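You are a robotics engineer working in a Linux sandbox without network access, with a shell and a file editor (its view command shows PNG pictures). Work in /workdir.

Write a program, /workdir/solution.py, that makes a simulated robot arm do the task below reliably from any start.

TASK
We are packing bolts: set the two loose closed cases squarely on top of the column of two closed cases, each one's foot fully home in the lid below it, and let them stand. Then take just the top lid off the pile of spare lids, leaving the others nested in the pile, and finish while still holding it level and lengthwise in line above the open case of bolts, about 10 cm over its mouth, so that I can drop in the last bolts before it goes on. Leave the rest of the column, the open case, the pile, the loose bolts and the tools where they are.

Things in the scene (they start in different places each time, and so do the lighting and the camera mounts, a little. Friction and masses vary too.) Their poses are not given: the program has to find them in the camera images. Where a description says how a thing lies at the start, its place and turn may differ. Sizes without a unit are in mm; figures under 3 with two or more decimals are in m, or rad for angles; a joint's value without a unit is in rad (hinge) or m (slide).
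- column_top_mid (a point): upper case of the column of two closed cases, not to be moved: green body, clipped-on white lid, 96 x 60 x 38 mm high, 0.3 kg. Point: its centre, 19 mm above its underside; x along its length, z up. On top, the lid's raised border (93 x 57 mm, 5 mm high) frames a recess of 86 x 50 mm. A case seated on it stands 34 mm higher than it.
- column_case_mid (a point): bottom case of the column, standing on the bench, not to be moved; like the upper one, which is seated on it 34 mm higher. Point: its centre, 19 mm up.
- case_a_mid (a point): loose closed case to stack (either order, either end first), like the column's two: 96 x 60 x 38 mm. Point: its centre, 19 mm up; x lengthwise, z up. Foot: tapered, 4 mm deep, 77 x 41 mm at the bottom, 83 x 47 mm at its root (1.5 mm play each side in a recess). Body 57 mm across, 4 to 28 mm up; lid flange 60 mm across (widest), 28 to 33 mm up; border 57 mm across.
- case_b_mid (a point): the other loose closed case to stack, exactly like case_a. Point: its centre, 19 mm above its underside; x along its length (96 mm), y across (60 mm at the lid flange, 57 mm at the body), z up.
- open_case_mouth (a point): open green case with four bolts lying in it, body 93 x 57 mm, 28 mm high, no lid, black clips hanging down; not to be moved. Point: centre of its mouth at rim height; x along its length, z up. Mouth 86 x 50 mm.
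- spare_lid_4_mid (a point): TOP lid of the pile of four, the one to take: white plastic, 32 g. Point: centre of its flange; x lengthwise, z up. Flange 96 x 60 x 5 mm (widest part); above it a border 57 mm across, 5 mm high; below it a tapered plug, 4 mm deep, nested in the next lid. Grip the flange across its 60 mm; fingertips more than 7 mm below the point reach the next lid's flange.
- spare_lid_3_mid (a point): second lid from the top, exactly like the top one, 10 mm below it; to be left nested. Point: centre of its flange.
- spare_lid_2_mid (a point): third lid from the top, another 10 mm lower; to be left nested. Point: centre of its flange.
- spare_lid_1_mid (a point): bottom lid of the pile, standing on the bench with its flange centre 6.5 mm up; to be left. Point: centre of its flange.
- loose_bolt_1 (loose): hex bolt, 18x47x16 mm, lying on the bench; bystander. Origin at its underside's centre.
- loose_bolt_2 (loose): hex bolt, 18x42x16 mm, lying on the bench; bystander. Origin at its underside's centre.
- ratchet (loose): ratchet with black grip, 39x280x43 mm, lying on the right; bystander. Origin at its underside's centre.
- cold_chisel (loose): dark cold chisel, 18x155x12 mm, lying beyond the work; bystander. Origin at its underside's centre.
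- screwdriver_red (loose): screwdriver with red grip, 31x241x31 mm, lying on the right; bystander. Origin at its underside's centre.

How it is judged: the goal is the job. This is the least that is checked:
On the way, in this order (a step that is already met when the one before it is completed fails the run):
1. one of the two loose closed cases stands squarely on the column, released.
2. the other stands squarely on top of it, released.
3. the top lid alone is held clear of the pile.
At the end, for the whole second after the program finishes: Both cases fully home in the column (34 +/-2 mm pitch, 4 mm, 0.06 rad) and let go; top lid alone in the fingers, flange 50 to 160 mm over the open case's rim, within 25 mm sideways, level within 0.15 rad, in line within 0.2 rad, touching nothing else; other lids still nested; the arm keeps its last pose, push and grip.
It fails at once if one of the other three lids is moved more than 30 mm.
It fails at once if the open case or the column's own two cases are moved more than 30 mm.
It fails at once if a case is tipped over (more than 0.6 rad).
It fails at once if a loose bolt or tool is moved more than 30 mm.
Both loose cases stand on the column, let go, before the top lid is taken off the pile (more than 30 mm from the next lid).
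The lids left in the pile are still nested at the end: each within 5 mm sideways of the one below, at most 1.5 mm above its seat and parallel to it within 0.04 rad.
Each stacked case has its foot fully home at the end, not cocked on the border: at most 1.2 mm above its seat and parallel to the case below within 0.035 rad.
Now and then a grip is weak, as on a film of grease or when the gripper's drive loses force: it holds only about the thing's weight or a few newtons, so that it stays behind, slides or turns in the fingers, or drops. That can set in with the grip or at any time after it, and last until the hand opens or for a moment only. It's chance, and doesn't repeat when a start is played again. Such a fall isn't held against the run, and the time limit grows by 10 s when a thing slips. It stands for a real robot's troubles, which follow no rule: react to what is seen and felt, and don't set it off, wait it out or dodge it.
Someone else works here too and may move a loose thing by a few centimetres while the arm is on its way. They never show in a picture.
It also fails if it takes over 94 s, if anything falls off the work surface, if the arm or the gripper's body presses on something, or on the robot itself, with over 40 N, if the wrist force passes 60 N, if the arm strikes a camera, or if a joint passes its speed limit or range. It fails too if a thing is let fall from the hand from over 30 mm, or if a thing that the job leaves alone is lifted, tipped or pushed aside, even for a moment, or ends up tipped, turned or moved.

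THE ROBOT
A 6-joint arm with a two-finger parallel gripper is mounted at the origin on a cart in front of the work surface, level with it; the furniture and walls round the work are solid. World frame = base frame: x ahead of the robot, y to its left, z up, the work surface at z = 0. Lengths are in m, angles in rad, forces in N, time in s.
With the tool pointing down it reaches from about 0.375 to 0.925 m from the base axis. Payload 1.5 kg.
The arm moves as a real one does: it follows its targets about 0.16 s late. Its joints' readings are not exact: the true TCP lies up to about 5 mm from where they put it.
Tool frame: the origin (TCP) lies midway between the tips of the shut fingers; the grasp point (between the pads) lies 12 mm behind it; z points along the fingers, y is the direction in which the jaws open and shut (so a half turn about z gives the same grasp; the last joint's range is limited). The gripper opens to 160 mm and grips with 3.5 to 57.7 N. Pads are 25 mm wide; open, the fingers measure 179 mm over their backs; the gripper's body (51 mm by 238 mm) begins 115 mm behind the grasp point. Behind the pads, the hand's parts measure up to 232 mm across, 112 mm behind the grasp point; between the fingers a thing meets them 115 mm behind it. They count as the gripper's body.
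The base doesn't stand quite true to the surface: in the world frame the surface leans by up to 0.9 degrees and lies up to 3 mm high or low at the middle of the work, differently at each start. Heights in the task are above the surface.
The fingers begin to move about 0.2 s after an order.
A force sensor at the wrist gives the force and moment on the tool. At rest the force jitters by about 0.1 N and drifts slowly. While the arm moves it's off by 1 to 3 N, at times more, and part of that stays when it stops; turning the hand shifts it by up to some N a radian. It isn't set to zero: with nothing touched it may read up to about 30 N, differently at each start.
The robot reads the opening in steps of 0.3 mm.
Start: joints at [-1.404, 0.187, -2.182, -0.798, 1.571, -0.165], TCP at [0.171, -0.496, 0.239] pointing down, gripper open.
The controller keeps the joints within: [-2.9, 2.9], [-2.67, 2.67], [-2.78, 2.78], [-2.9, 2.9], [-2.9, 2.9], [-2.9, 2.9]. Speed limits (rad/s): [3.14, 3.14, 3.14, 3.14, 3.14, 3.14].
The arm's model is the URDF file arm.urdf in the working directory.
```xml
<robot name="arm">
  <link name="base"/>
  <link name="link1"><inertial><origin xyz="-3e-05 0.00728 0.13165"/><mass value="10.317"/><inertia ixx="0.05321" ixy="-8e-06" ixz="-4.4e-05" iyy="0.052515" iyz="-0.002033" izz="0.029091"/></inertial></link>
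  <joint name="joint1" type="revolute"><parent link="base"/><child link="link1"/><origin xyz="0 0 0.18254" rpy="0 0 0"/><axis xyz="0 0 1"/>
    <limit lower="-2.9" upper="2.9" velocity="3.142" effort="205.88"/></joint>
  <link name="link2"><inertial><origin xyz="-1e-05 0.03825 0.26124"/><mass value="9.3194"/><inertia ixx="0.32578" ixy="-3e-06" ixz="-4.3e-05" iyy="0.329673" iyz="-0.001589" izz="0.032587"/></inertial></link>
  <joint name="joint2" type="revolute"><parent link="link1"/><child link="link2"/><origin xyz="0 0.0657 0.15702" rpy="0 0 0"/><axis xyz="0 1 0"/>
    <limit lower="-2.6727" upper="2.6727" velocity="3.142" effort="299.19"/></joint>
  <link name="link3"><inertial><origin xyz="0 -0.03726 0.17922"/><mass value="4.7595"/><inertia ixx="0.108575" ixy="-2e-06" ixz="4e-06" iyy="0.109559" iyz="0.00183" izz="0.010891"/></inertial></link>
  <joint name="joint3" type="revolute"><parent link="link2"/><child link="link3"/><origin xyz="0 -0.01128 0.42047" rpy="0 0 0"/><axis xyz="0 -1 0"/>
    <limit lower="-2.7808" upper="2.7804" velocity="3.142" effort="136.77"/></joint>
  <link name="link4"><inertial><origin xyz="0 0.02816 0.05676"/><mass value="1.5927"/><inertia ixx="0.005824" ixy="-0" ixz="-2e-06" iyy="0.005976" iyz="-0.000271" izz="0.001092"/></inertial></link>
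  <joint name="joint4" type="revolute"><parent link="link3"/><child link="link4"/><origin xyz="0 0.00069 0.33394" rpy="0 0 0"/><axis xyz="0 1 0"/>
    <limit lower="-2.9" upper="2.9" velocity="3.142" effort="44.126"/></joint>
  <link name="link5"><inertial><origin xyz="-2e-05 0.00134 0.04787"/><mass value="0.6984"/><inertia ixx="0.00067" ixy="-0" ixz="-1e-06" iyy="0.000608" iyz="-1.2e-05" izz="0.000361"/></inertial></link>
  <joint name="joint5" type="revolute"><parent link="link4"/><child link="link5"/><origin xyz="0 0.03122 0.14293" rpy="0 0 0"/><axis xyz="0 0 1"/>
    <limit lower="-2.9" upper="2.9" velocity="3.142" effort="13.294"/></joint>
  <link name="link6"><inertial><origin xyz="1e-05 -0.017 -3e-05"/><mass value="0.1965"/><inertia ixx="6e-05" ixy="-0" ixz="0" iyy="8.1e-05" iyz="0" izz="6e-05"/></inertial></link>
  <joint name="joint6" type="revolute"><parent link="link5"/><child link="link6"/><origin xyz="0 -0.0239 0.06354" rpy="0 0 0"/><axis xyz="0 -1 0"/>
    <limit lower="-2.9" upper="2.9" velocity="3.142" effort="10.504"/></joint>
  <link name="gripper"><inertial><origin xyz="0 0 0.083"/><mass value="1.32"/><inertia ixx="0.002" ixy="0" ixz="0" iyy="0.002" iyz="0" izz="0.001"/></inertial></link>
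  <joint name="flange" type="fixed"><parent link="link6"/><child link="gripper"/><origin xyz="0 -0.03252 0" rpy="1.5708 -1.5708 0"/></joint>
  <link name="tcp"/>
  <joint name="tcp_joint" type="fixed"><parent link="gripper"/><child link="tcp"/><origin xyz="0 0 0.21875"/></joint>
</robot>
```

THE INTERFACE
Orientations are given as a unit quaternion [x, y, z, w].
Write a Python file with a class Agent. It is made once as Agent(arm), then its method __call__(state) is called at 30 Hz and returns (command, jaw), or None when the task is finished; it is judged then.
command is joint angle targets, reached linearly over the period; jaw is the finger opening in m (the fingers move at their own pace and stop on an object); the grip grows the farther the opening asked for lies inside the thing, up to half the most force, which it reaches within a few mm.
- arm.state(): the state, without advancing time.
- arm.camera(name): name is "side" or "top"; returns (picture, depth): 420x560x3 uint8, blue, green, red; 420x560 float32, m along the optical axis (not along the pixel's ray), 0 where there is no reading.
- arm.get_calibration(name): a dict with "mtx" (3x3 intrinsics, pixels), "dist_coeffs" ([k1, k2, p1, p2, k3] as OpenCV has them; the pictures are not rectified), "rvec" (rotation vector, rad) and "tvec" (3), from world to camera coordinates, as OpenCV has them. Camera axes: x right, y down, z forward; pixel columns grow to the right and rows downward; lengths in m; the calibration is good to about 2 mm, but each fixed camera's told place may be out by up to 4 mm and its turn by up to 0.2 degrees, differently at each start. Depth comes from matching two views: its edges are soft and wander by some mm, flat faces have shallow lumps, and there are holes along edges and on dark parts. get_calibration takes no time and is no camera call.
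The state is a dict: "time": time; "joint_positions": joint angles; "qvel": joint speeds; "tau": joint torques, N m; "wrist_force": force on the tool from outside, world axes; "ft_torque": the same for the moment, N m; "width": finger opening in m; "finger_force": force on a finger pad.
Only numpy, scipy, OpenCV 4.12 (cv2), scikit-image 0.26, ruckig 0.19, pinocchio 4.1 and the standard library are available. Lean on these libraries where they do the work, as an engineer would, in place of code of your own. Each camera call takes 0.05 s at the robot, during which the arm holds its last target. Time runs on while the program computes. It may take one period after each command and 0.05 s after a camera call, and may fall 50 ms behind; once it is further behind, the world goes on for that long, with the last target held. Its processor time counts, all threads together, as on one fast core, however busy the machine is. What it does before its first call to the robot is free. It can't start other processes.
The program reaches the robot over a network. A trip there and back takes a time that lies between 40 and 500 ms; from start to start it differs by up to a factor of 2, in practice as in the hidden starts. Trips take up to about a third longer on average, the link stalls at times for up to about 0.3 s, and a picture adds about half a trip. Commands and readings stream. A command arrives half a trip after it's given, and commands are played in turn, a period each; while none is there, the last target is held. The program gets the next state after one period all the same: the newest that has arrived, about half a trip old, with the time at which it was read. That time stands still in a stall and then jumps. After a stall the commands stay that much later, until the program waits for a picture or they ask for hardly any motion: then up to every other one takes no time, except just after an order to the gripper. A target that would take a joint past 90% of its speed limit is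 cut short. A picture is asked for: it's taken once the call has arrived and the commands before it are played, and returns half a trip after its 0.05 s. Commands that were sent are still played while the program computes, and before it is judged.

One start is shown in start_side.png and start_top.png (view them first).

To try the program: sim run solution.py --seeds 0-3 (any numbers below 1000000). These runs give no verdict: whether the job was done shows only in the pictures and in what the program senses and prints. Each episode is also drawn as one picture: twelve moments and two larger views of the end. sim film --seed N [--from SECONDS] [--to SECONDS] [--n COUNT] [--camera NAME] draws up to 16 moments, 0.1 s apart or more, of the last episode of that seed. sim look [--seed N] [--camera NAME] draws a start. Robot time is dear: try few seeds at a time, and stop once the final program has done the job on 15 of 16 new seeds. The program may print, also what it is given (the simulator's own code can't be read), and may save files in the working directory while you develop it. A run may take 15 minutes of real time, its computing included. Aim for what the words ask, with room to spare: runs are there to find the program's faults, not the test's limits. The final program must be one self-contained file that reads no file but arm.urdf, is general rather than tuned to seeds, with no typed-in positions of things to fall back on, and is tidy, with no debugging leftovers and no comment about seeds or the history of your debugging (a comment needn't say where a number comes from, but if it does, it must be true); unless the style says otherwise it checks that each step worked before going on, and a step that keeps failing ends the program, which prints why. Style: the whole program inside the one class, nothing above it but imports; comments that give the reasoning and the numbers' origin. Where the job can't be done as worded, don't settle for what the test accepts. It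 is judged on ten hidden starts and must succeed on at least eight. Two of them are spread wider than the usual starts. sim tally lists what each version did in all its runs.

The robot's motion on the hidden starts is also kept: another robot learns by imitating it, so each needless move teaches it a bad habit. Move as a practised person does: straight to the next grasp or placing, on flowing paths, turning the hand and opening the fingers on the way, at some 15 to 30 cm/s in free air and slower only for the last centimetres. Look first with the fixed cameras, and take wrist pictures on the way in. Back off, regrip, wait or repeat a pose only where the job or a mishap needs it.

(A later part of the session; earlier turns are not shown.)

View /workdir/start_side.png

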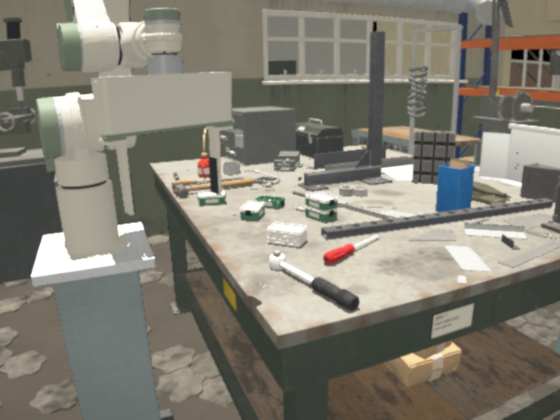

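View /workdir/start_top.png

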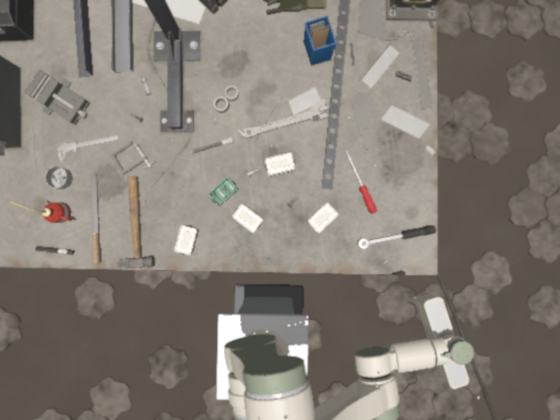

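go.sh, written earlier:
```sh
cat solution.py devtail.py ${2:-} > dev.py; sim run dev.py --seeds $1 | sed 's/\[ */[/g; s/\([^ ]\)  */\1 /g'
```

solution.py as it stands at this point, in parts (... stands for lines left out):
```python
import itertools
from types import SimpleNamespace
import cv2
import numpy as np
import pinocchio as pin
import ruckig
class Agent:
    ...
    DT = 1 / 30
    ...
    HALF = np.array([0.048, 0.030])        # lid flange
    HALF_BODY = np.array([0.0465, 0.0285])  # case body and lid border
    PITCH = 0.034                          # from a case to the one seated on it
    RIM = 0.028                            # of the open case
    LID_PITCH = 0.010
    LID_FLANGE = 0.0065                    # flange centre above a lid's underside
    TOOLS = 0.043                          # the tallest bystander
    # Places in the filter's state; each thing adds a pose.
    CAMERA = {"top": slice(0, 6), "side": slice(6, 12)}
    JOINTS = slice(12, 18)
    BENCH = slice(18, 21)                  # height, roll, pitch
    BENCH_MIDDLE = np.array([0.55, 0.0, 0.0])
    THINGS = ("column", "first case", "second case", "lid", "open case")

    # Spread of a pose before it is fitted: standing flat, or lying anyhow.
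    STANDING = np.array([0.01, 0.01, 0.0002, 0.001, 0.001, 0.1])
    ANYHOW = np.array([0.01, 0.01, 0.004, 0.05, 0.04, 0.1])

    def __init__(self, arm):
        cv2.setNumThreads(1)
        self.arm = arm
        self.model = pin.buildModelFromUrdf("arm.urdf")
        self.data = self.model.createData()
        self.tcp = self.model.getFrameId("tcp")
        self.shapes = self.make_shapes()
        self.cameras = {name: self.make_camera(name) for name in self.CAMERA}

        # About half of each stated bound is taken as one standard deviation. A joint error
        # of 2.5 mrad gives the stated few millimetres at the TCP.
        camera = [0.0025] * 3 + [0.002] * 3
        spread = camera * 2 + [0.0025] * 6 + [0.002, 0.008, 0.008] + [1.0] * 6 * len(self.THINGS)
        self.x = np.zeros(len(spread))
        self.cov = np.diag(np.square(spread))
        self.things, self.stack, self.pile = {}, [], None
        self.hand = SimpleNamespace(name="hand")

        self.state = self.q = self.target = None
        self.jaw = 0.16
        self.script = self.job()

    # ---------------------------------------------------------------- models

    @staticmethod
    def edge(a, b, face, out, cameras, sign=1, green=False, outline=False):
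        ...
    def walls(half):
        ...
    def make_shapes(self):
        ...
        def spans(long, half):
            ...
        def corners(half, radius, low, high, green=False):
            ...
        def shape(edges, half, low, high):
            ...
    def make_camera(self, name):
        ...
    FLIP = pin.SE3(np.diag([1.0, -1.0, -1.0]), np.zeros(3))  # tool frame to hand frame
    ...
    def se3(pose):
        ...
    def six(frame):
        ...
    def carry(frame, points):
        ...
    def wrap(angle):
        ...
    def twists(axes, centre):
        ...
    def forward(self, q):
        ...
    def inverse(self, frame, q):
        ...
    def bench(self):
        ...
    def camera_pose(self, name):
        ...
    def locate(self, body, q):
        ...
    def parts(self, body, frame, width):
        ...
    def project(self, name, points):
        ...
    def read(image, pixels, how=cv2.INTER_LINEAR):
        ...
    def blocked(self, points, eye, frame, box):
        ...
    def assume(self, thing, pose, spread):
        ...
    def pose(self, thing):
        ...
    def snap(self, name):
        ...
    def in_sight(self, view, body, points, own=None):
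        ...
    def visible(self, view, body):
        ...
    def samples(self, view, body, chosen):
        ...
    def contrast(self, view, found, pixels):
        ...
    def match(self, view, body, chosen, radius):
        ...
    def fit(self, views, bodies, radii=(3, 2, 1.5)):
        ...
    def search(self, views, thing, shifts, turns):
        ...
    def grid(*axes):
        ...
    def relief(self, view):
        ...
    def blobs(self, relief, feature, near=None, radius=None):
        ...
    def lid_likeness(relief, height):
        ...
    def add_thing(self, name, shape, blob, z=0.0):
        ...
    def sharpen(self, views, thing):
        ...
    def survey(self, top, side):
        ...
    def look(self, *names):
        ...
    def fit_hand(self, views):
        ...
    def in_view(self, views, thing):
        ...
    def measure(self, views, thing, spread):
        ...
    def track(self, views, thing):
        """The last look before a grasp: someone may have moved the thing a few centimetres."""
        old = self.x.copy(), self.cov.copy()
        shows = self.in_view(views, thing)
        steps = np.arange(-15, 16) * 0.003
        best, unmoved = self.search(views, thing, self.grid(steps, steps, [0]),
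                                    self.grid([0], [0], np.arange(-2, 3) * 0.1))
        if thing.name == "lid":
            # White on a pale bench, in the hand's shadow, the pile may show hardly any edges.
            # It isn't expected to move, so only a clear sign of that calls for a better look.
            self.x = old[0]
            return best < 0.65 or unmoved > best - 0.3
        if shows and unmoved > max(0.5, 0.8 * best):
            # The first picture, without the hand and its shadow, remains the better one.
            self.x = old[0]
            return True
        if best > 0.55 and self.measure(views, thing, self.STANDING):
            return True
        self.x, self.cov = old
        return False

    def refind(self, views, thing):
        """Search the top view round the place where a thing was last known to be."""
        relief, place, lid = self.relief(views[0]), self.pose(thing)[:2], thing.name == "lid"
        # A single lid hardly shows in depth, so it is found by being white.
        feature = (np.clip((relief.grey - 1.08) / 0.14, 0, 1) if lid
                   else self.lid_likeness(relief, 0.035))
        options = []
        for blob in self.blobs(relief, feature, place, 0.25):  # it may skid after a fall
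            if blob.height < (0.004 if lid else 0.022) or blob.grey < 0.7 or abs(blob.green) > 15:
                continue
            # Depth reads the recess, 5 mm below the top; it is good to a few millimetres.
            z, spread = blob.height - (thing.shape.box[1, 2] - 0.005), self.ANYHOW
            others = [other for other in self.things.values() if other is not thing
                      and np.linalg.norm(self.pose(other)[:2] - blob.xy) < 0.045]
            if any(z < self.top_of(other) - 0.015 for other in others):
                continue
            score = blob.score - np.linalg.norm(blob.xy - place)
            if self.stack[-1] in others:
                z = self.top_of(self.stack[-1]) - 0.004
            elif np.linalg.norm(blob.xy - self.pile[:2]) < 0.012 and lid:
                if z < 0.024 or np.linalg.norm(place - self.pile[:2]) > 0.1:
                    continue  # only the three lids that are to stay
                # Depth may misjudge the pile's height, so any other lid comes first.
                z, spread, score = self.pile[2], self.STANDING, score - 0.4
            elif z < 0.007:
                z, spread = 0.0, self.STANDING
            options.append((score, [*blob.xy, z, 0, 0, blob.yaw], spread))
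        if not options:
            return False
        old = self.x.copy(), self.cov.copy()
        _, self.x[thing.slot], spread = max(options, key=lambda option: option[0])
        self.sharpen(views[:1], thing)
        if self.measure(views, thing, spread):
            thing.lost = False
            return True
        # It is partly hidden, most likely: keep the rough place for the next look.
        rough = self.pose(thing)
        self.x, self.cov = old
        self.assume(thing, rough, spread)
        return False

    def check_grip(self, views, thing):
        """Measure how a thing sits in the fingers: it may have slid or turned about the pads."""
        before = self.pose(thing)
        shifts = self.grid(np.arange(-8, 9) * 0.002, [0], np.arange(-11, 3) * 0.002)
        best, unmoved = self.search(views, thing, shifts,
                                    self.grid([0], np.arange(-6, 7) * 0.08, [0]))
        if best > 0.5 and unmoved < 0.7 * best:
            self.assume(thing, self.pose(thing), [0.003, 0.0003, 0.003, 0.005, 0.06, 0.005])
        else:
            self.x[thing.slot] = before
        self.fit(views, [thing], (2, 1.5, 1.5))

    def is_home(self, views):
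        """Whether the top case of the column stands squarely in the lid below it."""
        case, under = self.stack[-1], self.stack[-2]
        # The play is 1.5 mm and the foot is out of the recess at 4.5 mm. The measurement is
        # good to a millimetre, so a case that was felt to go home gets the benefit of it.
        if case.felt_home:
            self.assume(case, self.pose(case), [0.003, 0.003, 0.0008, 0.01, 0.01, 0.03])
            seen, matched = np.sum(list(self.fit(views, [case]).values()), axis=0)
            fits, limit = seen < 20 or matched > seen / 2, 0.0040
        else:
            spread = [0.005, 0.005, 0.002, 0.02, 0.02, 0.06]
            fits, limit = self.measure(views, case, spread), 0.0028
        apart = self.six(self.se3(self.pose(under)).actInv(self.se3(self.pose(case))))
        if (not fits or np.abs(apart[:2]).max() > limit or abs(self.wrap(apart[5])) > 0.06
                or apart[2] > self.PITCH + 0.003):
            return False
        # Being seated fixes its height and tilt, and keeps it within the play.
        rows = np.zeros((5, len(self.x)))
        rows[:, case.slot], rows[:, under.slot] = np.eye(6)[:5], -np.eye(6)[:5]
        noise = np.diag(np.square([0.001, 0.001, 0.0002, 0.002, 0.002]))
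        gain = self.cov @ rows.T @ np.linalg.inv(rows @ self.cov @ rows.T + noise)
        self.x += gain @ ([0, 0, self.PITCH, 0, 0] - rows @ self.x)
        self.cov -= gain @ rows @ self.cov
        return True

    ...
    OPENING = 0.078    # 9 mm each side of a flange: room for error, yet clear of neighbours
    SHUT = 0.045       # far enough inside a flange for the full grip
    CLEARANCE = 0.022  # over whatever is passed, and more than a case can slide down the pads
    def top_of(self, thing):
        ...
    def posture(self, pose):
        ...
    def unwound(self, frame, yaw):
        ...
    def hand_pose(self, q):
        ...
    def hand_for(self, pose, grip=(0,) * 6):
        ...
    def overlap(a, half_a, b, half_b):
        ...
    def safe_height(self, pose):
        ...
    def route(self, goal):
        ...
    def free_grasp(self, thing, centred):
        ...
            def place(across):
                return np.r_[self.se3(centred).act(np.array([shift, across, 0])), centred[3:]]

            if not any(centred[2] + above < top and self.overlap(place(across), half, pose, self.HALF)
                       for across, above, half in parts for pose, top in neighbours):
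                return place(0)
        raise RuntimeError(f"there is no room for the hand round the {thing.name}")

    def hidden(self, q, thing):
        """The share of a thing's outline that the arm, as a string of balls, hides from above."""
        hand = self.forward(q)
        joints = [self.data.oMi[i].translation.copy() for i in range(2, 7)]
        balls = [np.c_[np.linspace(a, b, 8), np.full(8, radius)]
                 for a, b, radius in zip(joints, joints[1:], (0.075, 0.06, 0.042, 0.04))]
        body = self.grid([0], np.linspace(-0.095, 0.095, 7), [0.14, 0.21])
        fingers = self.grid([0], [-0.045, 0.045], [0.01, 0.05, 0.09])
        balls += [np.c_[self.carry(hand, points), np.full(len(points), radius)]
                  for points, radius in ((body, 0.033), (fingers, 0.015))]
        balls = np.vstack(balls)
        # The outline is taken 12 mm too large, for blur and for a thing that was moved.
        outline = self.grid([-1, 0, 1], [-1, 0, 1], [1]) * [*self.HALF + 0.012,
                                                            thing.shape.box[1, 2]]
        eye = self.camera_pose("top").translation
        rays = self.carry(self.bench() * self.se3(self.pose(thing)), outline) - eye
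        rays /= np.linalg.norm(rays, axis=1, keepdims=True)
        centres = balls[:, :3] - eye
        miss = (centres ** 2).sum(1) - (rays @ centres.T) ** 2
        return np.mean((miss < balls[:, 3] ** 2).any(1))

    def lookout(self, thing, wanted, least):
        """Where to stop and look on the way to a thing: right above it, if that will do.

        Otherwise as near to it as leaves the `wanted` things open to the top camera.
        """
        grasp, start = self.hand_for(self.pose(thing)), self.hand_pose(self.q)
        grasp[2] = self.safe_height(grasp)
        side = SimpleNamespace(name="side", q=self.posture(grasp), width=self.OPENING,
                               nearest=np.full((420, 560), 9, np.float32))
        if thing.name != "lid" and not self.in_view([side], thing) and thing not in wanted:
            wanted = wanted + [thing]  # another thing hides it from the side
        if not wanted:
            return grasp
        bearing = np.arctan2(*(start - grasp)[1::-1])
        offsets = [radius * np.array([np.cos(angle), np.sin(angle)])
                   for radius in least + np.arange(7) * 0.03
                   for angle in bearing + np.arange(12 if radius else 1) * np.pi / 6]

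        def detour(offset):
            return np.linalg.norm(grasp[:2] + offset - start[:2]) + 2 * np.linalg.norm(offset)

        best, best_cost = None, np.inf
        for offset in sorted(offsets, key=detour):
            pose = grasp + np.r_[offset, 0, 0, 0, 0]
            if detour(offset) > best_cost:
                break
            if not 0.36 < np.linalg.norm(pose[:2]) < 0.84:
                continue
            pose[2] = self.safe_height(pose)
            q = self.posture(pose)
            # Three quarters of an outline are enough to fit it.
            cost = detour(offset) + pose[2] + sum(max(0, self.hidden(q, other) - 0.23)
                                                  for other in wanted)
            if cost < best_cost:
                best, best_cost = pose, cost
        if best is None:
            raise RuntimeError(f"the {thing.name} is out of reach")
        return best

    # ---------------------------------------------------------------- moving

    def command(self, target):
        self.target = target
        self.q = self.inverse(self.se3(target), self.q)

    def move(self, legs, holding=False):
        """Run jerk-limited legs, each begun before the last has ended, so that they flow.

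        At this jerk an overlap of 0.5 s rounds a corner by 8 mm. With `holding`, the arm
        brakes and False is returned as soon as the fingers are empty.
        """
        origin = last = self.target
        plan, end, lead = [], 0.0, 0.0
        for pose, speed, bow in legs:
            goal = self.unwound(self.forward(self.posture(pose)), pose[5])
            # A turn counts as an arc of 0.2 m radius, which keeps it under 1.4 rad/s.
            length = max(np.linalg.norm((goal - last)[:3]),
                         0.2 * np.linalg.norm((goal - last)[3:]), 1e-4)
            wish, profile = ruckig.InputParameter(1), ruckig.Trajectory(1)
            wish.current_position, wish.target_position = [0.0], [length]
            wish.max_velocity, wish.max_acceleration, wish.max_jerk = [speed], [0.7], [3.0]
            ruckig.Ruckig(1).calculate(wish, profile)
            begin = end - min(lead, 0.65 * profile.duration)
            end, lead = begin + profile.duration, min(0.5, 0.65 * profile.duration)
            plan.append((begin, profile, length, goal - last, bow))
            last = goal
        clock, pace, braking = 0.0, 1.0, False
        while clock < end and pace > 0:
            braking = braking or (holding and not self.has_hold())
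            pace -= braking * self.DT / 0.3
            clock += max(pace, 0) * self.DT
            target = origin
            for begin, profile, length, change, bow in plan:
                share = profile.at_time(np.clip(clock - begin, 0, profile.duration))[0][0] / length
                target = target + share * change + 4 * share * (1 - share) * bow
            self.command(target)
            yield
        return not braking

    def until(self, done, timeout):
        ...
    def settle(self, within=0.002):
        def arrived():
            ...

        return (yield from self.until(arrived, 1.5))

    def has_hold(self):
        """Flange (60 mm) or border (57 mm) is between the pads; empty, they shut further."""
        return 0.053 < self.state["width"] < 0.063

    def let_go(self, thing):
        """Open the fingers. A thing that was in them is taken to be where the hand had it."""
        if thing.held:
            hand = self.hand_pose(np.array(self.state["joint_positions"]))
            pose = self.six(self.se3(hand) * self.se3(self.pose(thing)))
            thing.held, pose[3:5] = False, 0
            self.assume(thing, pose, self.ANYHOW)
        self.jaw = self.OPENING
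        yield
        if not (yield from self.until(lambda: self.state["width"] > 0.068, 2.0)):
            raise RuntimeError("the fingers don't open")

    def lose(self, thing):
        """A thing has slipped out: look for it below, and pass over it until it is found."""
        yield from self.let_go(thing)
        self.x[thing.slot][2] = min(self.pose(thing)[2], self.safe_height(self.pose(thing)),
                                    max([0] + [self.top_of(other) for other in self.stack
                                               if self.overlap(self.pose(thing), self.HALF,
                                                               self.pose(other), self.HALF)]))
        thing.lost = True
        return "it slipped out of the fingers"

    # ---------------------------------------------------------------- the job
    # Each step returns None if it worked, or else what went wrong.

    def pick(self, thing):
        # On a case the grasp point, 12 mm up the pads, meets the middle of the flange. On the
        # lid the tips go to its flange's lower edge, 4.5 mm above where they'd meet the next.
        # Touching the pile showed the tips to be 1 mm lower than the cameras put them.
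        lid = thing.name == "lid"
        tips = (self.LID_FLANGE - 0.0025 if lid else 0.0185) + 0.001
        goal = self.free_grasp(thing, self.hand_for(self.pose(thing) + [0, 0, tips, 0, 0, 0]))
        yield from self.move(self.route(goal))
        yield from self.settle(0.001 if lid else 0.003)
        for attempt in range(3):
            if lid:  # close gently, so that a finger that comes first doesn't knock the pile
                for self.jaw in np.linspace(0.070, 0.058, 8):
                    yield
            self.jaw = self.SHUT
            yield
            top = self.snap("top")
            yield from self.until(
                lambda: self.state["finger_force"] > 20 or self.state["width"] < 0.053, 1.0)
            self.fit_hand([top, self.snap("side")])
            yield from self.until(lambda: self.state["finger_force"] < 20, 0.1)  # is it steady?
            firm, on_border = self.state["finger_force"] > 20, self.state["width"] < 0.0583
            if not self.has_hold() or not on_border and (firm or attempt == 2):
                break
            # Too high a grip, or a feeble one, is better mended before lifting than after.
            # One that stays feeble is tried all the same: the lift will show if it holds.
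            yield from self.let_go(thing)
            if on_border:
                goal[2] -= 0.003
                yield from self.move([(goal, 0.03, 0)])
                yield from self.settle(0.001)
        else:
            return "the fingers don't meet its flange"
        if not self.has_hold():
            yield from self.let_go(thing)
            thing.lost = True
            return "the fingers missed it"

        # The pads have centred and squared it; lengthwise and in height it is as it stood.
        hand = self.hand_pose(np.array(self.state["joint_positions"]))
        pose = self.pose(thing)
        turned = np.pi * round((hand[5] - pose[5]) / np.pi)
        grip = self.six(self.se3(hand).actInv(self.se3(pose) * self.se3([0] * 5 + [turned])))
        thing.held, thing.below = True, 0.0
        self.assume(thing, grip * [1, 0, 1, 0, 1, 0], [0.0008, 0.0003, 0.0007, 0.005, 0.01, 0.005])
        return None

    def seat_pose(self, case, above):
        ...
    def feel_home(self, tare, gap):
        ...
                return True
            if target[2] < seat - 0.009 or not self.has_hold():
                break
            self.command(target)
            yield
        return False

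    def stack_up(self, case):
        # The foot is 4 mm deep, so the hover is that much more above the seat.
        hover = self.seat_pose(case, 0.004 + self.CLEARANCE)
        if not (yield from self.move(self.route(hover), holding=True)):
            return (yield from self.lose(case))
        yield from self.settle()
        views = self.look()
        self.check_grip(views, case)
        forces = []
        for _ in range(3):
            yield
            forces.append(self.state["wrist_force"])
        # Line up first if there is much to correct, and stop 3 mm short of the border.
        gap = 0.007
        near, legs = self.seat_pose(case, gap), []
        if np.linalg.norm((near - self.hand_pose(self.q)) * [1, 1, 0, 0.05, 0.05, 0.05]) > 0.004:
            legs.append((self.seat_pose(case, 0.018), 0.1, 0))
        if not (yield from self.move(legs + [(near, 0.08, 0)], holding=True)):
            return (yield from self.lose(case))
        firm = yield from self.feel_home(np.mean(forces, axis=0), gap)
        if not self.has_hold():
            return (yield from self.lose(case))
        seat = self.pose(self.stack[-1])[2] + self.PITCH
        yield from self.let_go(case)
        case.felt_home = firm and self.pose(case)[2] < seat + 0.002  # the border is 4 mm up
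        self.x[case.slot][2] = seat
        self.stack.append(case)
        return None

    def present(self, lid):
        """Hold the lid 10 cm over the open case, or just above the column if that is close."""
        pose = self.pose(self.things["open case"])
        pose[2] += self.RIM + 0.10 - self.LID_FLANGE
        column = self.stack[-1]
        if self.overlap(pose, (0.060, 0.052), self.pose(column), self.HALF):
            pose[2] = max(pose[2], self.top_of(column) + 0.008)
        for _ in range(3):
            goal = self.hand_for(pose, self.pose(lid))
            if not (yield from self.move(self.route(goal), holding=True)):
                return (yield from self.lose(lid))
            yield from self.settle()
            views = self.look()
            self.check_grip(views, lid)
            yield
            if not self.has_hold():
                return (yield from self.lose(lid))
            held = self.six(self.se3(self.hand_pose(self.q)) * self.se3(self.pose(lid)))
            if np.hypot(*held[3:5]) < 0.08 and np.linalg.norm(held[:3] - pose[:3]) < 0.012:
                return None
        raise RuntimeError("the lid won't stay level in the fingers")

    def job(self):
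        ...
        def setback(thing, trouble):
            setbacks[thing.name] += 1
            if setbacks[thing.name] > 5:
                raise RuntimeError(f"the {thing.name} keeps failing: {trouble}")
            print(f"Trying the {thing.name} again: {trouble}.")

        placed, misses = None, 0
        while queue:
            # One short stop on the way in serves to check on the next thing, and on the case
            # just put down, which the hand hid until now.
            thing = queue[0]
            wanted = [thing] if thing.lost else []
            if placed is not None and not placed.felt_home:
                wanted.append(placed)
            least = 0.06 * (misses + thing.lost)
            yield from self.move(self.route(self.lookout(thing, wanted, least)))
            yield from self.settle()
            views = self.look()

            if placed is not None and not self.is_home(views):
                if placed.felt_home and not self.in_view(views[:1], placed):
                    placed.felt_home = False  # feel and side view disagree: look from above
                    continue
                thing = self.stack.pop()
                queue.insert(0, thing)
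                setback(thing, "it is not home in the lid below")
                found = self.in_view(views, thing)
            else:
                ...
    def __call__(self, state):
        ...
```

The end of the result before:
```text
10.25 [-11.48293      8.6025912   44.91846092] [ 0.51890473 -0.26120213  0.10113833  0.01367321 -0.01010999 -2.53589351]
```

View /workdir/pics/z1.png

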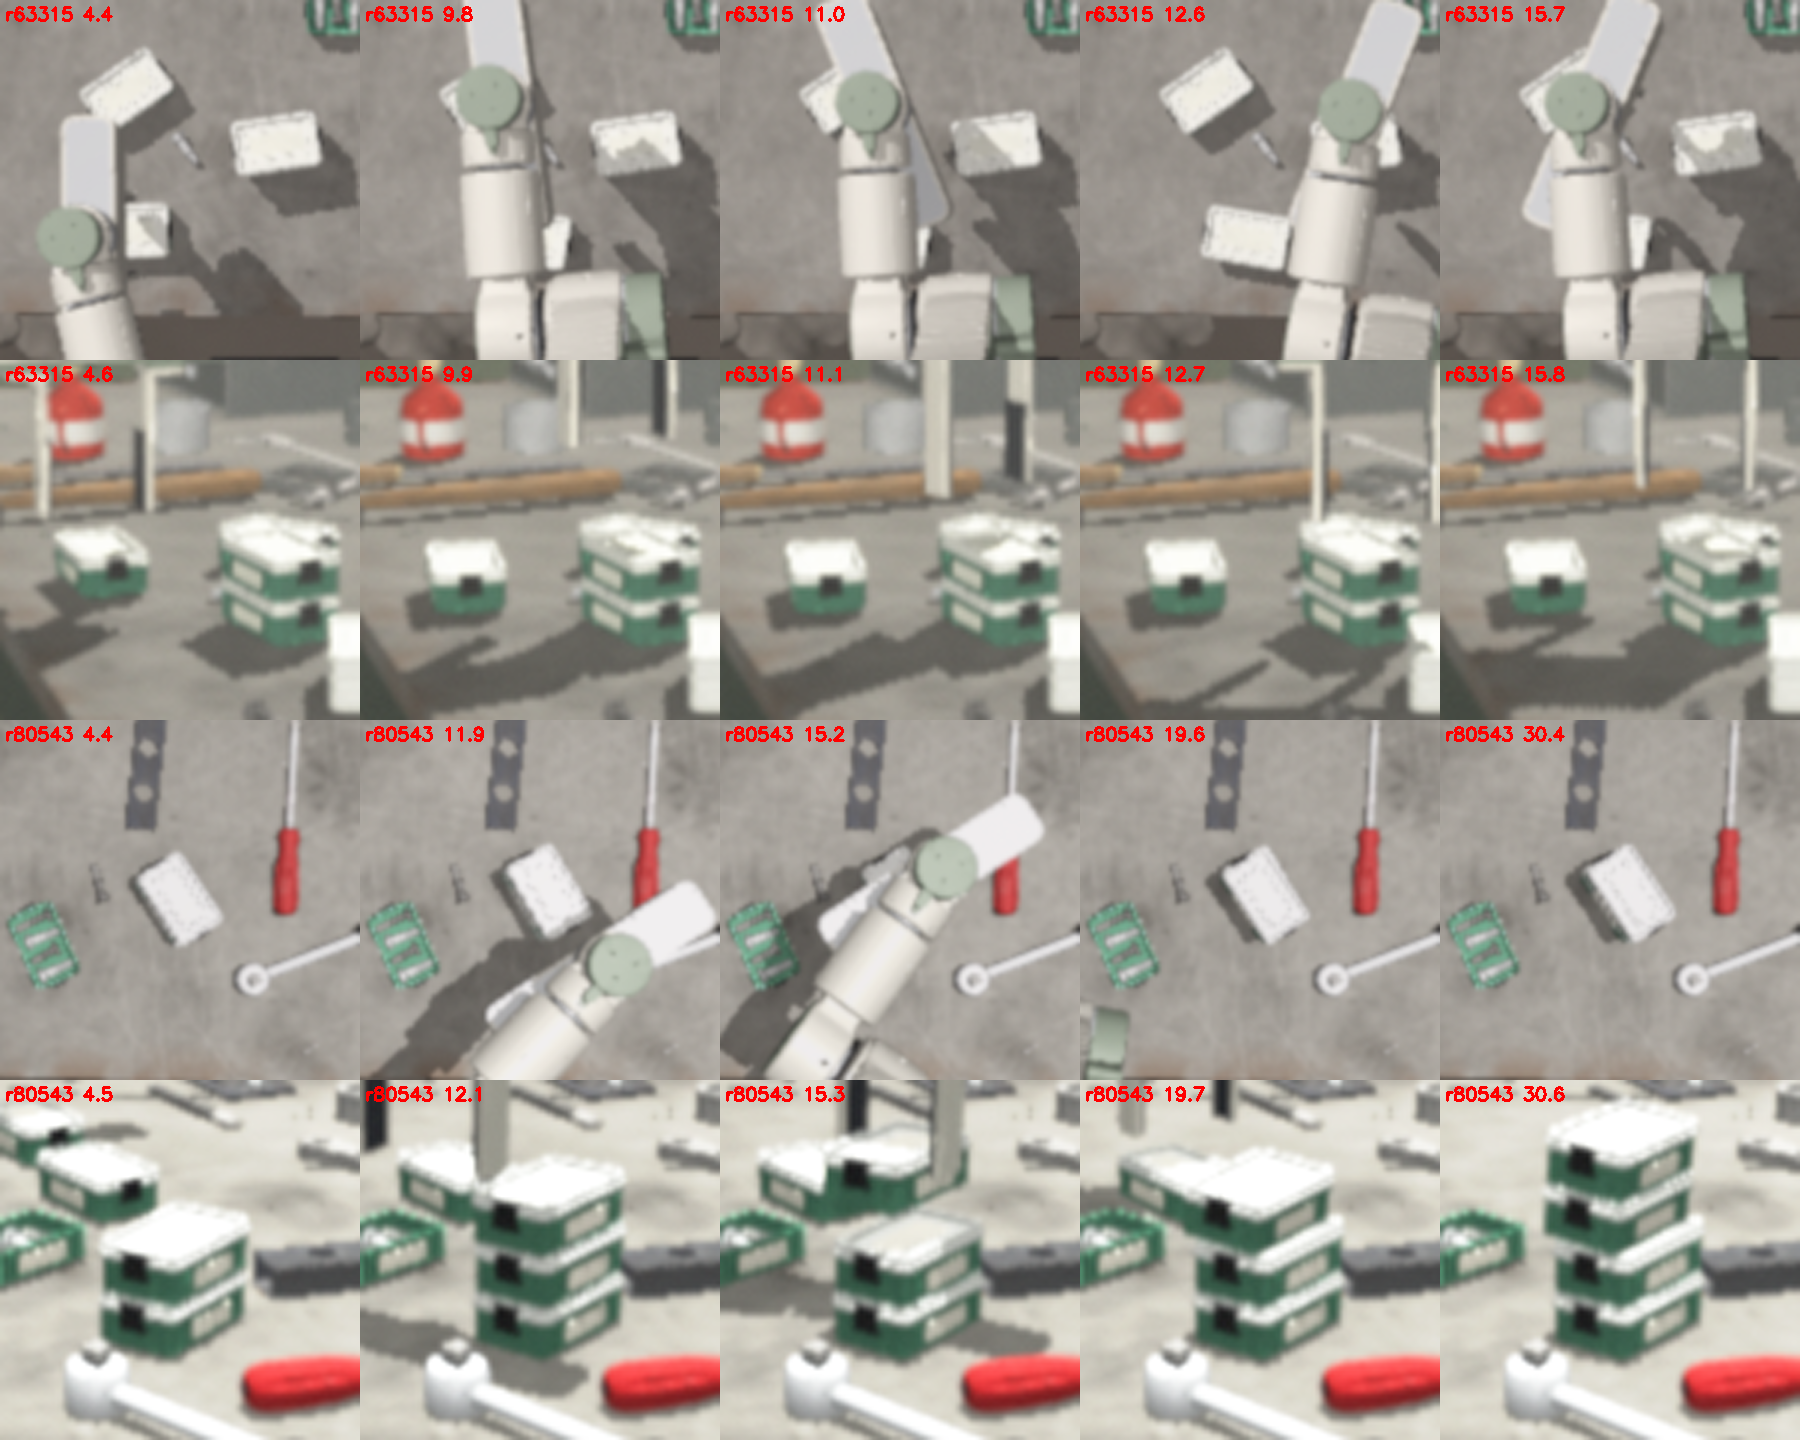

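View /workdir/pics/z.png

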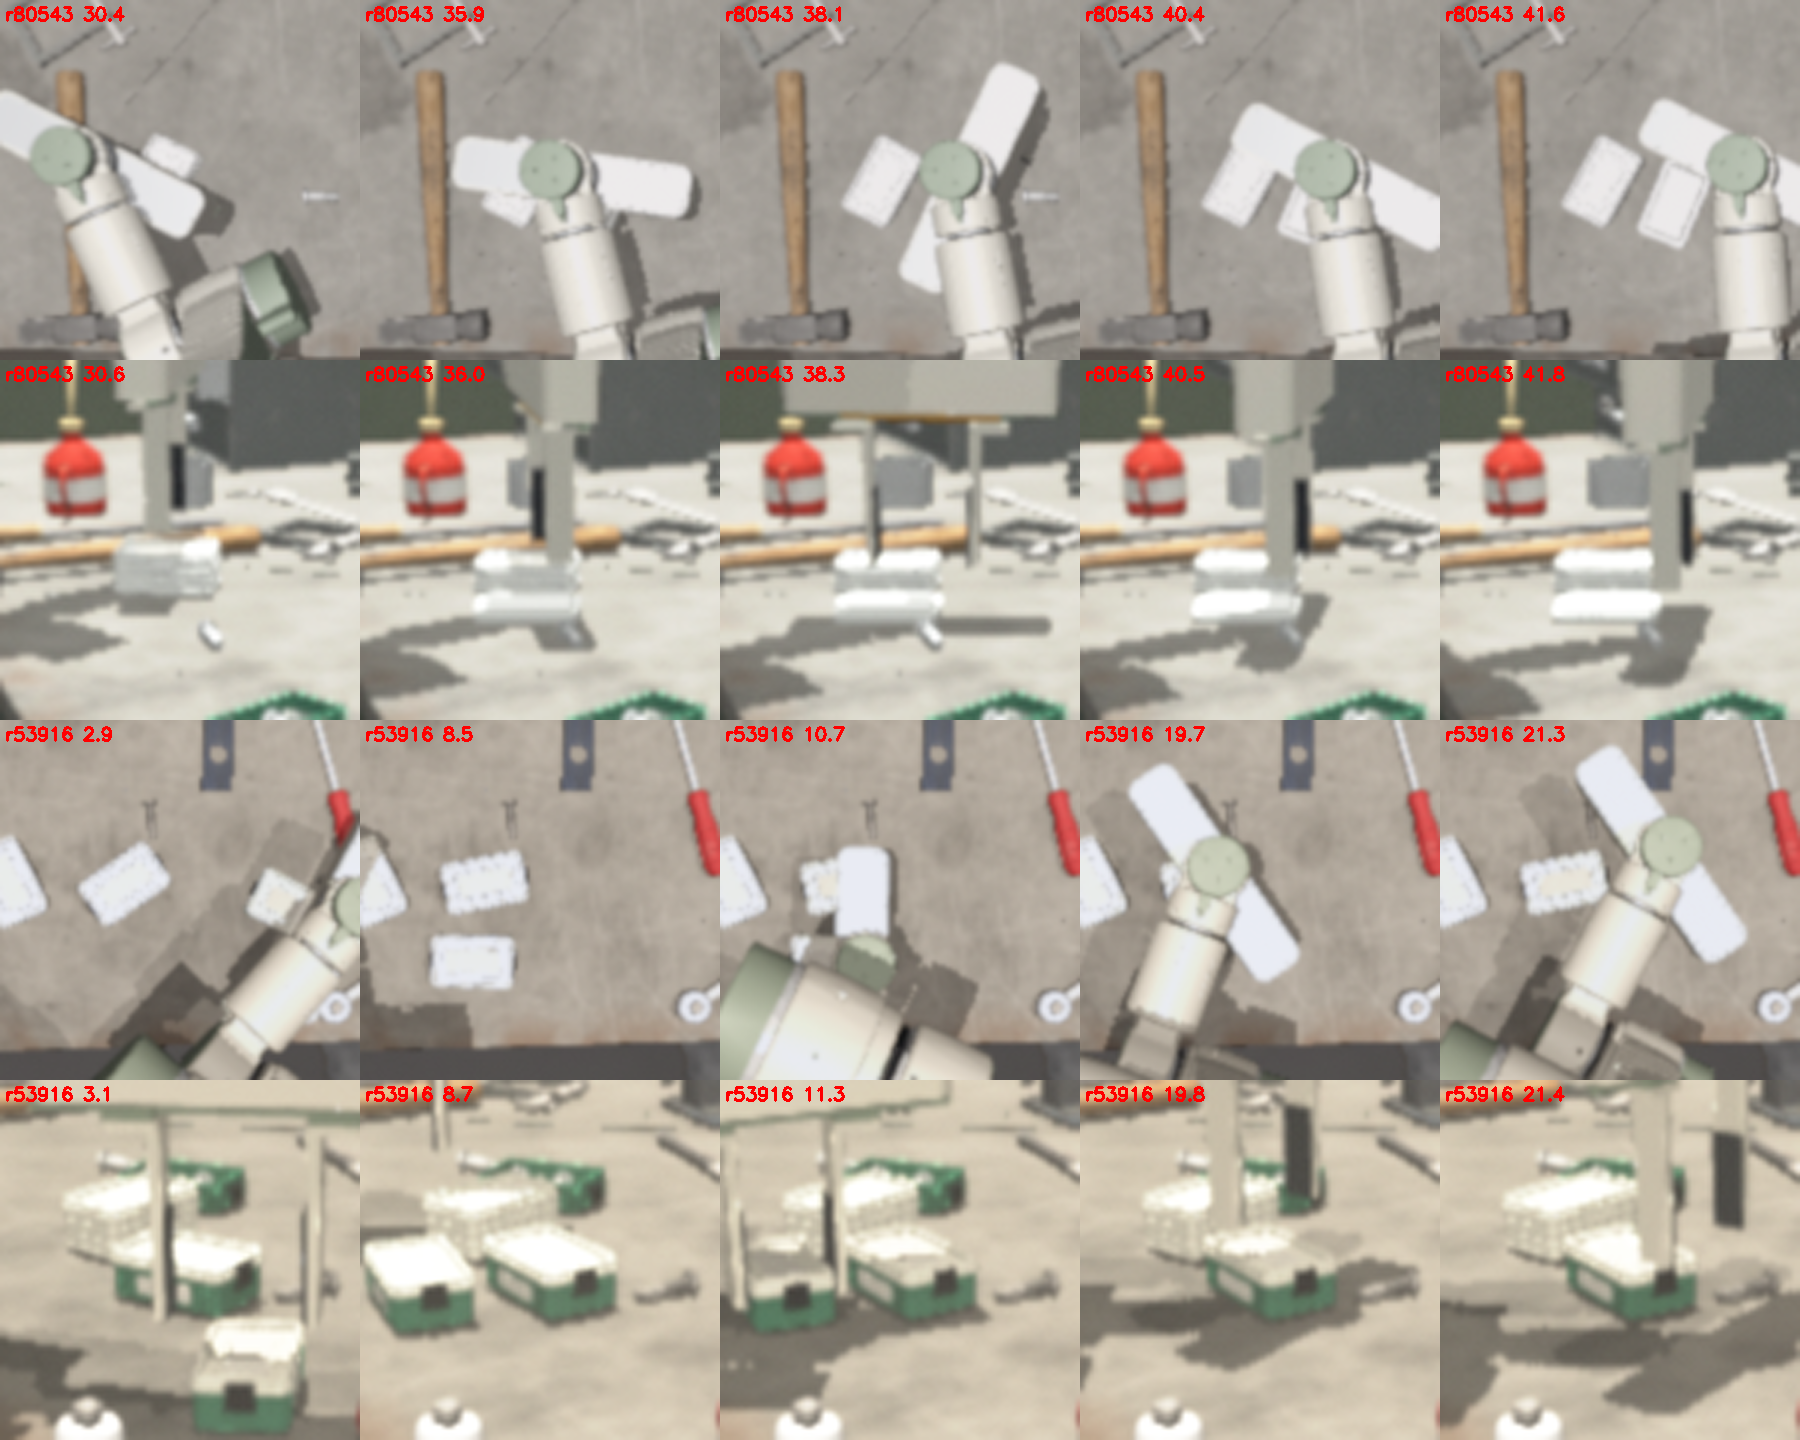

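```bash
cd /workdir; python - <<'E'
exec(open('ed.py').read())
between("        if not options:\n            return False\n        old = self.x","    def check_grip",'''        old = self.x.copy(), self.cov.copy()
        for _, pose, spread in sorted(options, key=lambda option: -option[0])[:3]:
            self.x[thing.slot] = pose
            self.sharpen(views[:1], thing)
            if self.measure(views, thing, spread) and self.in_view(views[:1], thing):
                thing.lost = False
                return True
            self.x, self.cov = old[0].copy(), old[1].copy()
        return False

''')
between("        if case.felt_home:\n            self.assume","        # Being seated fixes",'''        # A case cocked on the border stands 2 mm high and leans by 0.05 rad or more.
        if case.felt_home:
            self.assume(case, self.pose(case), [0.003, 0.003, 0.0008, 0.01, 0.01, 0.03])
            seen, matched = np.sum(list(self.fit(views, [case]).values()), axis=0)
            fits, limit = seen < 20 or matched > seen / 2, 0.0040
        else:
            spread = [0.005, 0.005, 0.002, 0.02, 0.02, 0.06]
            fits, limit = self.measure(views, case, spread), 0.0028
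        apart = self.six(self.se3(self.pose(under)).actInv(self.se3(self.pose(case))))
        if (not fits or np.abs(apart[:2]).max() > limit or abs(self.wrap(apart[5])) > 0.06
                or apart[2] > self.PITCH + 0.0015 or np.abs(apart[3:5]).max() > 0.028):
            return False
''')
R('''    def hidden(self, q, thing):
        """The share of a thing's outline that the arm, as a string of balls, hides from above."""''','''    def hidden(self, q, thing, margin):
        """The share of a thing and a margin that the arm, as a string of balls, hides from above."""''')
between("        # The outline is taken 12 mm","        eye = self.camera_pose(\"top\").translation\n        rays = self.carry",'''        steps = np.linspace(-1, 1, 4)
        spots = self.grid(steps, steps, [1]) * [*self.HALF + margin, thing.shape.box[1, 2]]
''')
R("self.se3(self.pose(thing)), outline) - eye","self.se3(self.pose(thing)), spots) - eye")
R("def lookout(self, thing, wanted, least):","def lookout(self, thing, wanted, misses):")
R('''        Otherwise as near to it as leaves the `wanted` things open to the top camera.
''','''        Otherwise as near to it as leaves the `wanted` things open to the top camera. The
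        more often a lost thing was missed, the more room is left round its likely place.
''')
R("for radius in least + np.arange(7) * 0.03","for radius in 0.06 * (misses + thing.lost) + np.arange(7) * 0.03")
between("            # Three quarters of an outline","            if cost < best_cost",'''            cost = detour(offset) + pose[2]
            for other in wanted:
                if other.lost:
                    cost += 2 * self.hidden(q, other, 0.025 + 0.04 * misses)
                else:  # 12 mm for blur and a nudge; most of the outline is enough to fit it
                    cost += max(0, self.hidden(q, other, 0.012) - 0.2)
''')
R('''            least = 0.06 * (misses + thing.lost)
''','')
R("self.lookout(thing, wanted, least)","self.lookout(thing, wanted, misses)")
between("    def lose(self","    # ---------------------------------------------------------------- the job",'''    def lose(self, thing):
        """A thing has slipped out: it will lie about below the place where it was last felt."""
        yield from self.let_go(thing)
        pose = self.hand_pose(self.last_hold)
        under = [self.top_of(other) for other in self.stack
                 if self.overlap(pose, self.HALF, self.pose(other), self.HALF)]
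        self.assume(thing, [*pose[:2], max([0, *under]), 0, 0, pose[5]], self.ANYHOW)
        thing.lost, self.shaken = True, self.shaken or bool(under)
        return "it slipped out of the fingers"

''')
R("        self.state = self.q = self.target = None\n","        self.state = self.q = self.target = self.last_hold = None\n")
R("        self.hand = SimpleNamespace(name=\"hand\")\n","        self.hand = SimpleNamespace(name=\"hand\")\n        self.shaken = False  # whether a mishap may have shifted the column's top\n")
R("        try:\n            next(","        if self.has_hold():\n            self.last_hold = np.array(state[\"joint_positions\"])\n        try:\n            next(")
R('''def move(self, legs, holding=False):''','''def move(self, legs, keep=lambda: True):''')
R('''With `holding`, the arm
        brakes and False is returned as soon as the fingers are empty.''','''As soon as `keep` fails,
        the arm brakes and False is returned.''')
R("(holding and not self.has_hold())","not keep()")
R("self.move(self.route(goal), holding=True)","self.move(self.route(goal), self.has_hold)")
R('''    def let_go(''','''    def has_flange(self):
        return self.has_hold() and self.state["width"] > 0.0583

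    def let_go(''')
R('''firm, on_border = self.state["finger_force"] > 20, self.state["width"] < 0.0583''','''firm, on_border = self.state["finger_force"] > 20, not self.has_flange()''')
between("    def stack_up(","        firm = yield from self.feel_home",'''    def stack_up(self, case):
        # Aim from 15 mm above the seat. Should the case slip there, it falls no further than
        # the pads reach, so the fingers can't shut over it and be driven down on to it.
        aim, gap = 0.015, 0.007
        if not (yield from self.move(self.route(self.seat_pose(case, aim)), self.has_flange)):
            if self.has_hold():  # it has slid down and hangs by its border
                self.assume(case, self.pose(case) - [0, 0, 0.016, 0, 0, 0], self.SLIPPED)
                yield from self.move(self.route(self.seat_pose(case, aim)), self.has_hold)
        yield from self.settle()
        if not self.has_hold():
            return (yield from self.lose(case))
        views = self.look()
        self.check_grip(views, case)
        if self.shaken:
            under = self.stack[-1]
            self.cov[under.slot, under.slot] += np.diag([0.003, 0.003, 0, 0, 0, 0.03]) ** 2
            self.fit(views, [under])
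            self.shaken = False
        forces = []
        for _ in range(3):
            yield
            forces.append(self.state["wrist_force"])
        # Line up first if there is much to correct, and stop 3 mm short of the border.
        near, legs = self.seat_pose(case, gap), []
        if np.linalg.norm((near - self.hand_pose(self.q)) * [1, 1, 0, 0.05, 0.05, 0.05]) > 0.004:
            legs.append((self.seat_pose(case, aim), 0.1, 0))
        yield from self.move(legs + [(near, 0.08, 0)], self.has_hold)
''')
R("self.assume(thing, self.pose(thing), [0.003, 0.0003, 0.003, 0.005, 0.06, 0.005])","self.assume(thing, self.pose(thing), self.SLIPPED)")
R('''standing flat, or lying anyhow.''','''standing flat, lying anyhow, slipped in the hand.''')
R('''0.05, 0.04, 0.1])
''','''0.05, 0.04, 0.1])
    SLIPPED = np.array([0.003, 0.0003, 0.003, 0.005, 0.06, 0.005])
''')
R('''                setback(thing, "it is not home in the lid below")
''','''                setback(thing, "it is not home in the lid below")
                self.shaken = True
''')
R("self.grid(np.arange(-8, 9) * 0.002, [0], np.arange(-11, 3) * 0.002)","self.grid(np.arange(-8, 9) * 0.002, [0], np.arange(-9, 4) * 0.002)")
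save()
E
sed -i "s/^PLANS=.*/PLANS={63315:{'first case':.8,'lid':0.1},80543:{'first case':3.2,'lid':.55},50490:{'second case':1.5,'lid':.3}}/" drop.py; sh go.sh 9,11,12 drop.py
```

```text
seed 9: ran (46.67 s, 0.79 s of it while the program computed)
  peaks (forces smoothed over 0.04 s; joint_speed as a share of its limit): {'wrist_N': 5.86, 'joint_speed': 0.55}; upsets: ['case_a was moved 22 mm at 2.9 s']
  printed:
    0.3 {'column': [368, -252, 1428], 'open case': [671, -64, 851], 'first case': [577, 13, 216], 'second case': [698, 126, 1385], 'lid': [490, 158, 2913]}
    4.1 track first case True [-18.9 -10.2 0. 19.3] sc 0.73 0.24 [13, 91] dist 2 dh [-1.3 0.3 1.4]
    5.8 picked first case None dh [-0.4 0. 0.1] w 59.7
    8.7 grip [-0.2 -20.2 1. ] -> [-0.3 -19.9 -4.6] sc 0.79 0.72 dh [0.2 -0.2 -0.1] w 59.7 f 29
    10.6 felt True 1.3s at [-0.6 -1. -0.1] maxF 5.9 lat 1.0 [-0.9 0.6 5.9]
    14.7 home True [-0.8 0.2 33.5 2.6 -2.1 -2.7] [(48, 48), (42, 42)] True
    14.7 track second case True [0. 0. 0. 0.] sc 0.75 0.75 [19, 52] dist 1 dh [0. -0.8 -0.2]
    16.2 picked second case None dh [0.1 -0.1 0.3] w 59.7
    17.8 DROP at [546.3 -50.5 127. ]
    Trying the second case again: it slipped out of the fingers.
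    22.3 refind second case True [113.1 107.8 -106. -138.9] dist 150 dh [0.3 -0. -0.1]
    24.5 picked second case None dh [-0.1 -0.1 -0.4] w 59.7
    27.3 grip [0.1 -19.7 -0.1] -> [0.1 -19.3 -1.7] sc 0.83 0.77 dh [-0.1 0.4 -0.4] w 59.7 f 29
    29.5 felt True 1.6s at [-0.3 -0.6 -0.3] maxF 6.9 lat 2.4 [0.8 0.5 4.6]
    33.5 home True [0.2 0.9 34.1 0.4 -4.2 22.7] [(48, 45), (42, 28)] True
    33.5 track lid True [0. 0. 0. 0.] sc 0.59 0.59 [13, 22] dist 0 dh [0.2 0.1 0.2]
    35.3 picked lid None dh [0.3 0. 0.3] w 59.1
    35.7 DROP at [494.1 159.6 55. ]
    Trying the lid again: it slipped out of the fingers.
    39.1 refind lid False [0. 0. 0. 0.] dist 150 dh [-0.1 0.1 0.1]
    Trying the lid again: it is not to be seen upright where it was.
    40.3 refind lid False [0. 0. 0. 0.] dist 180 dh [-0.2 -0. -0.1]
    Trying the lid again: it is not to be seen upright where it was.
    41.5 refind lid False [0. 0. 0. 0.] dist 210 dh [-0.1 0. -0.1]
    Trying the lid again: it is not to be seen upright where it was.
    43.5 refind lid False [0. 0. 0. 0.] dist 240 dh [-0.1 -0. -0.1]
    Trying the lid again: it is not to be seen upright where it was.
    44.9 refind lid False [0. 0. 0. 0.] dist 300 dh [0.3 -0. 0.1]
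    Stopped: the lid keeps failing: it is not to be seen upright where it was.
    data/r50490.pkl
seed 11: ran (51.69 s, 0.71 s of it while the program computed)
  peaks (forces smoothed over 0.04 s; joint_speed as a share of its limit): {'wrist_N': 6.88, 'joint_speed': 0.3}
  printed:
    0.3 {'column': [497, 23, 1744], 'open case': [658, -56, 1576], 'first case': [396, 194, 1611], 'second case': [559, 199, 2195], 'lid': [510, -138, 1234]}
    4.6 track first case True [0. 0. 0. 0.] sc 0.93 0.93 [20, 52] dist 4 dh [-1.7 -0.2 0.7]
    6.2 picked first case None dh [-0.2 -0. 0.1] w 59.7
    7.0 DROP at [405.7 183.5 109.5]
    Trying the first case again: it slipped out of the fingers.
    10.1 refind first case False [0. 0. 0. 0.] dist 90 dh [-1. 0.4 -0. ]
    Trying the first case again: it is not to be seen upright where it was.
    11.8 refind first case True [-97.2 107.3 -72.1 -321.1] dist 150 dh [-0.3 0.1 0. ]
    13.9 picked first case None dh [-0.4 -0.1 -0.1] w 59.7
    16.4 grip [-0.1 -19.9 -0.3] -> [0.2 -19.4 -0. ] sc 0.80 0.80 dh [-0.1 -0. -0. ] w 59.7 f 29
    18.4 felt True 1.4s at [-0.5 -0.8 -0.1] maxF 7.5 lat 1.6 [-1.4 -0.7 7.5]
    21.2 home True [0.5 -0.2 34. -1.6 4. 2.3] [(48, 46), (64, 63)] True
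    21.2 track second case True [0. 0. 0. 0.] sc 0.95 0.95 [38, 0] dist 60 dh [0. 0.3 0.2]
    23.1 picked second case None dh [-0.4 0.3 -0.1] w 59.7
    25.5 grip [0.3 -19.9 0.4] -> [0.3 -19.3 8.5] sc 0.80 0.80 dh [0.2 -0.2 0.2] w 59.7 f 29
    27.4 felt True 1.3s at [0.2 1.1 0.3] maxF 7.3 lat 1.2 [-1.1 0.3 7.3]
    30.4 home True [-0. 0.8 34.2 2.2 0.9 1.5] [(48, 47), (43, 42)] True
    30.4 track lid True [0. 0. 0. 0.] sc 0.86 0.86 [13, 28] dist 0 dh [0.2 -0.2 -0.1]
    32.0 picked lid None dh [-0.2 -0. -0.1] w 59.4
    32.2 DROP at [514. -136.5 36.7]
    Trying the lid again: it slipped out of the fingers.
    35.3 refind lid True [-16.4 158. 136. 516.2] dist 120 dh [-0.3 -0. -0.1]
    39.4 picked lid the fingers missed it dh [0.3 -0.2 0.2] w 72.4
    Trying the lid again: the fingers missed it.
    41.1 refind lid False [0. 0. 0. 0.] dist 90 dh [-0. 0. 0.1]
    Trying the lid again: it is not to be seen upright where it was.
    43.1 refind lid True [22. -133.9 -115. -537.4] dist 150 dh [-0.1 0.1 0. ]
    47.4 picked lid None dh [-0.2 -0.1 -0.2] w 59.7
    50.0 grip [-0.1 -5.1 5.1] -> [0.1 -5. 9.1] sc 0.66 0.49 dh [-0.1 -0.1 -0.1] w 59.7 f 29
    data/r63315.pkl
seed 12: ran (37.14 s, 0.4 s of it while the program computed)
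  peaks (forces smoothed over 0.04 s; joint_speed as a share of its limit): {'wrist_N': 19.55, 'joint_speed': 0.37}
  printed:
    0.3 {'column': [515, -262, 602], 'open case': [458, -107, 449], 'first case': [568, 169, 1707], 'second case': [565, 5, 1772], 'lid': [505, 360, 2692]}
    4.6 track first case True [0. 0. 0. 0.] sc 0.62 0.62 [18, 78] dist 2 dh [-1. 0.3 -1.1]
    6.1 picked first case None dh [0.1 0. -0.1] w 59.7
    9.3 grip [0.2 -20. 0.4] -> [0.7 -19.9 4.9] sc 0.73 0.73 dh [-0.8 0.4 -0.3] w 59.7 f 29
    9.4 DROP at [517.6 -261.2 108.2]
    10.2 felt True 0.3s at [-0.4 -1.2 10.2] maxF 22.6 lat 7.2 [1.9 -0.6 4.9]
    13.3 home True [-2. 0.9 33.8 -0. 19.9 7.9] [(48, 48), (64, 49)] False
    13.3 track second case True [0. 0. 0. 0.] sc 0.56 0.56 [11, 60] dist 1 dh [0.6 -0.2 0.3]
    14.9 picked second case None dh [0.1 0.1 -0.1] w 59.7
    17.8 grip [-0.2 -20. 1.1] -> [-0.2 -19.7 2.4] sc 0.81 0.81 dh [-0.5 0.1 -0.2] w 59.7 f 29
    19.7 felt True 1.4s at [-0.2 0.8 0. ] maxF 5.1 lat 1.5 [-0.9 0.7 5. ]
    24.3 home True [-0. 0.8 33.9 -0.6 4.6 9.2] [(48, 48), (64, 58)] True
    24.3 track lid True [0. 0. 0. 0.] sc 0.71 0.71 [19, 28] dist 0 dh [-0.1 0.3 0.2]
    26.1 picked lid None dh [-0.1 0.1 0. ] w 59.1
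    26.6 DROP at [505.1 342.8 73.6]
    Trying the lid again: it slipped out of the fingers.
    29.8 refind lid True [-1.8 116. -0. -250.1] dist 119 dh [1. 0. 0.1]
    32.5 picked lid None dh [-0.4 0. -0.2] w 59.4
    35.5 grip [0.4 -4.9 -0.1] -> [0.5 -5.1 -1.7] sc 0.86 0.74 dh [-0.2 0.1 0.2] w 59.4 f 29
    data/r80543.pkl
seed 9 drawn, picture: /workdir/pics/film_25_9.png
seed 11 drawn, picture: /workdir/pics/film_25_11.png
seed 12 drawn, picture: /workdir/pics/film_25_12.png
3 run
```

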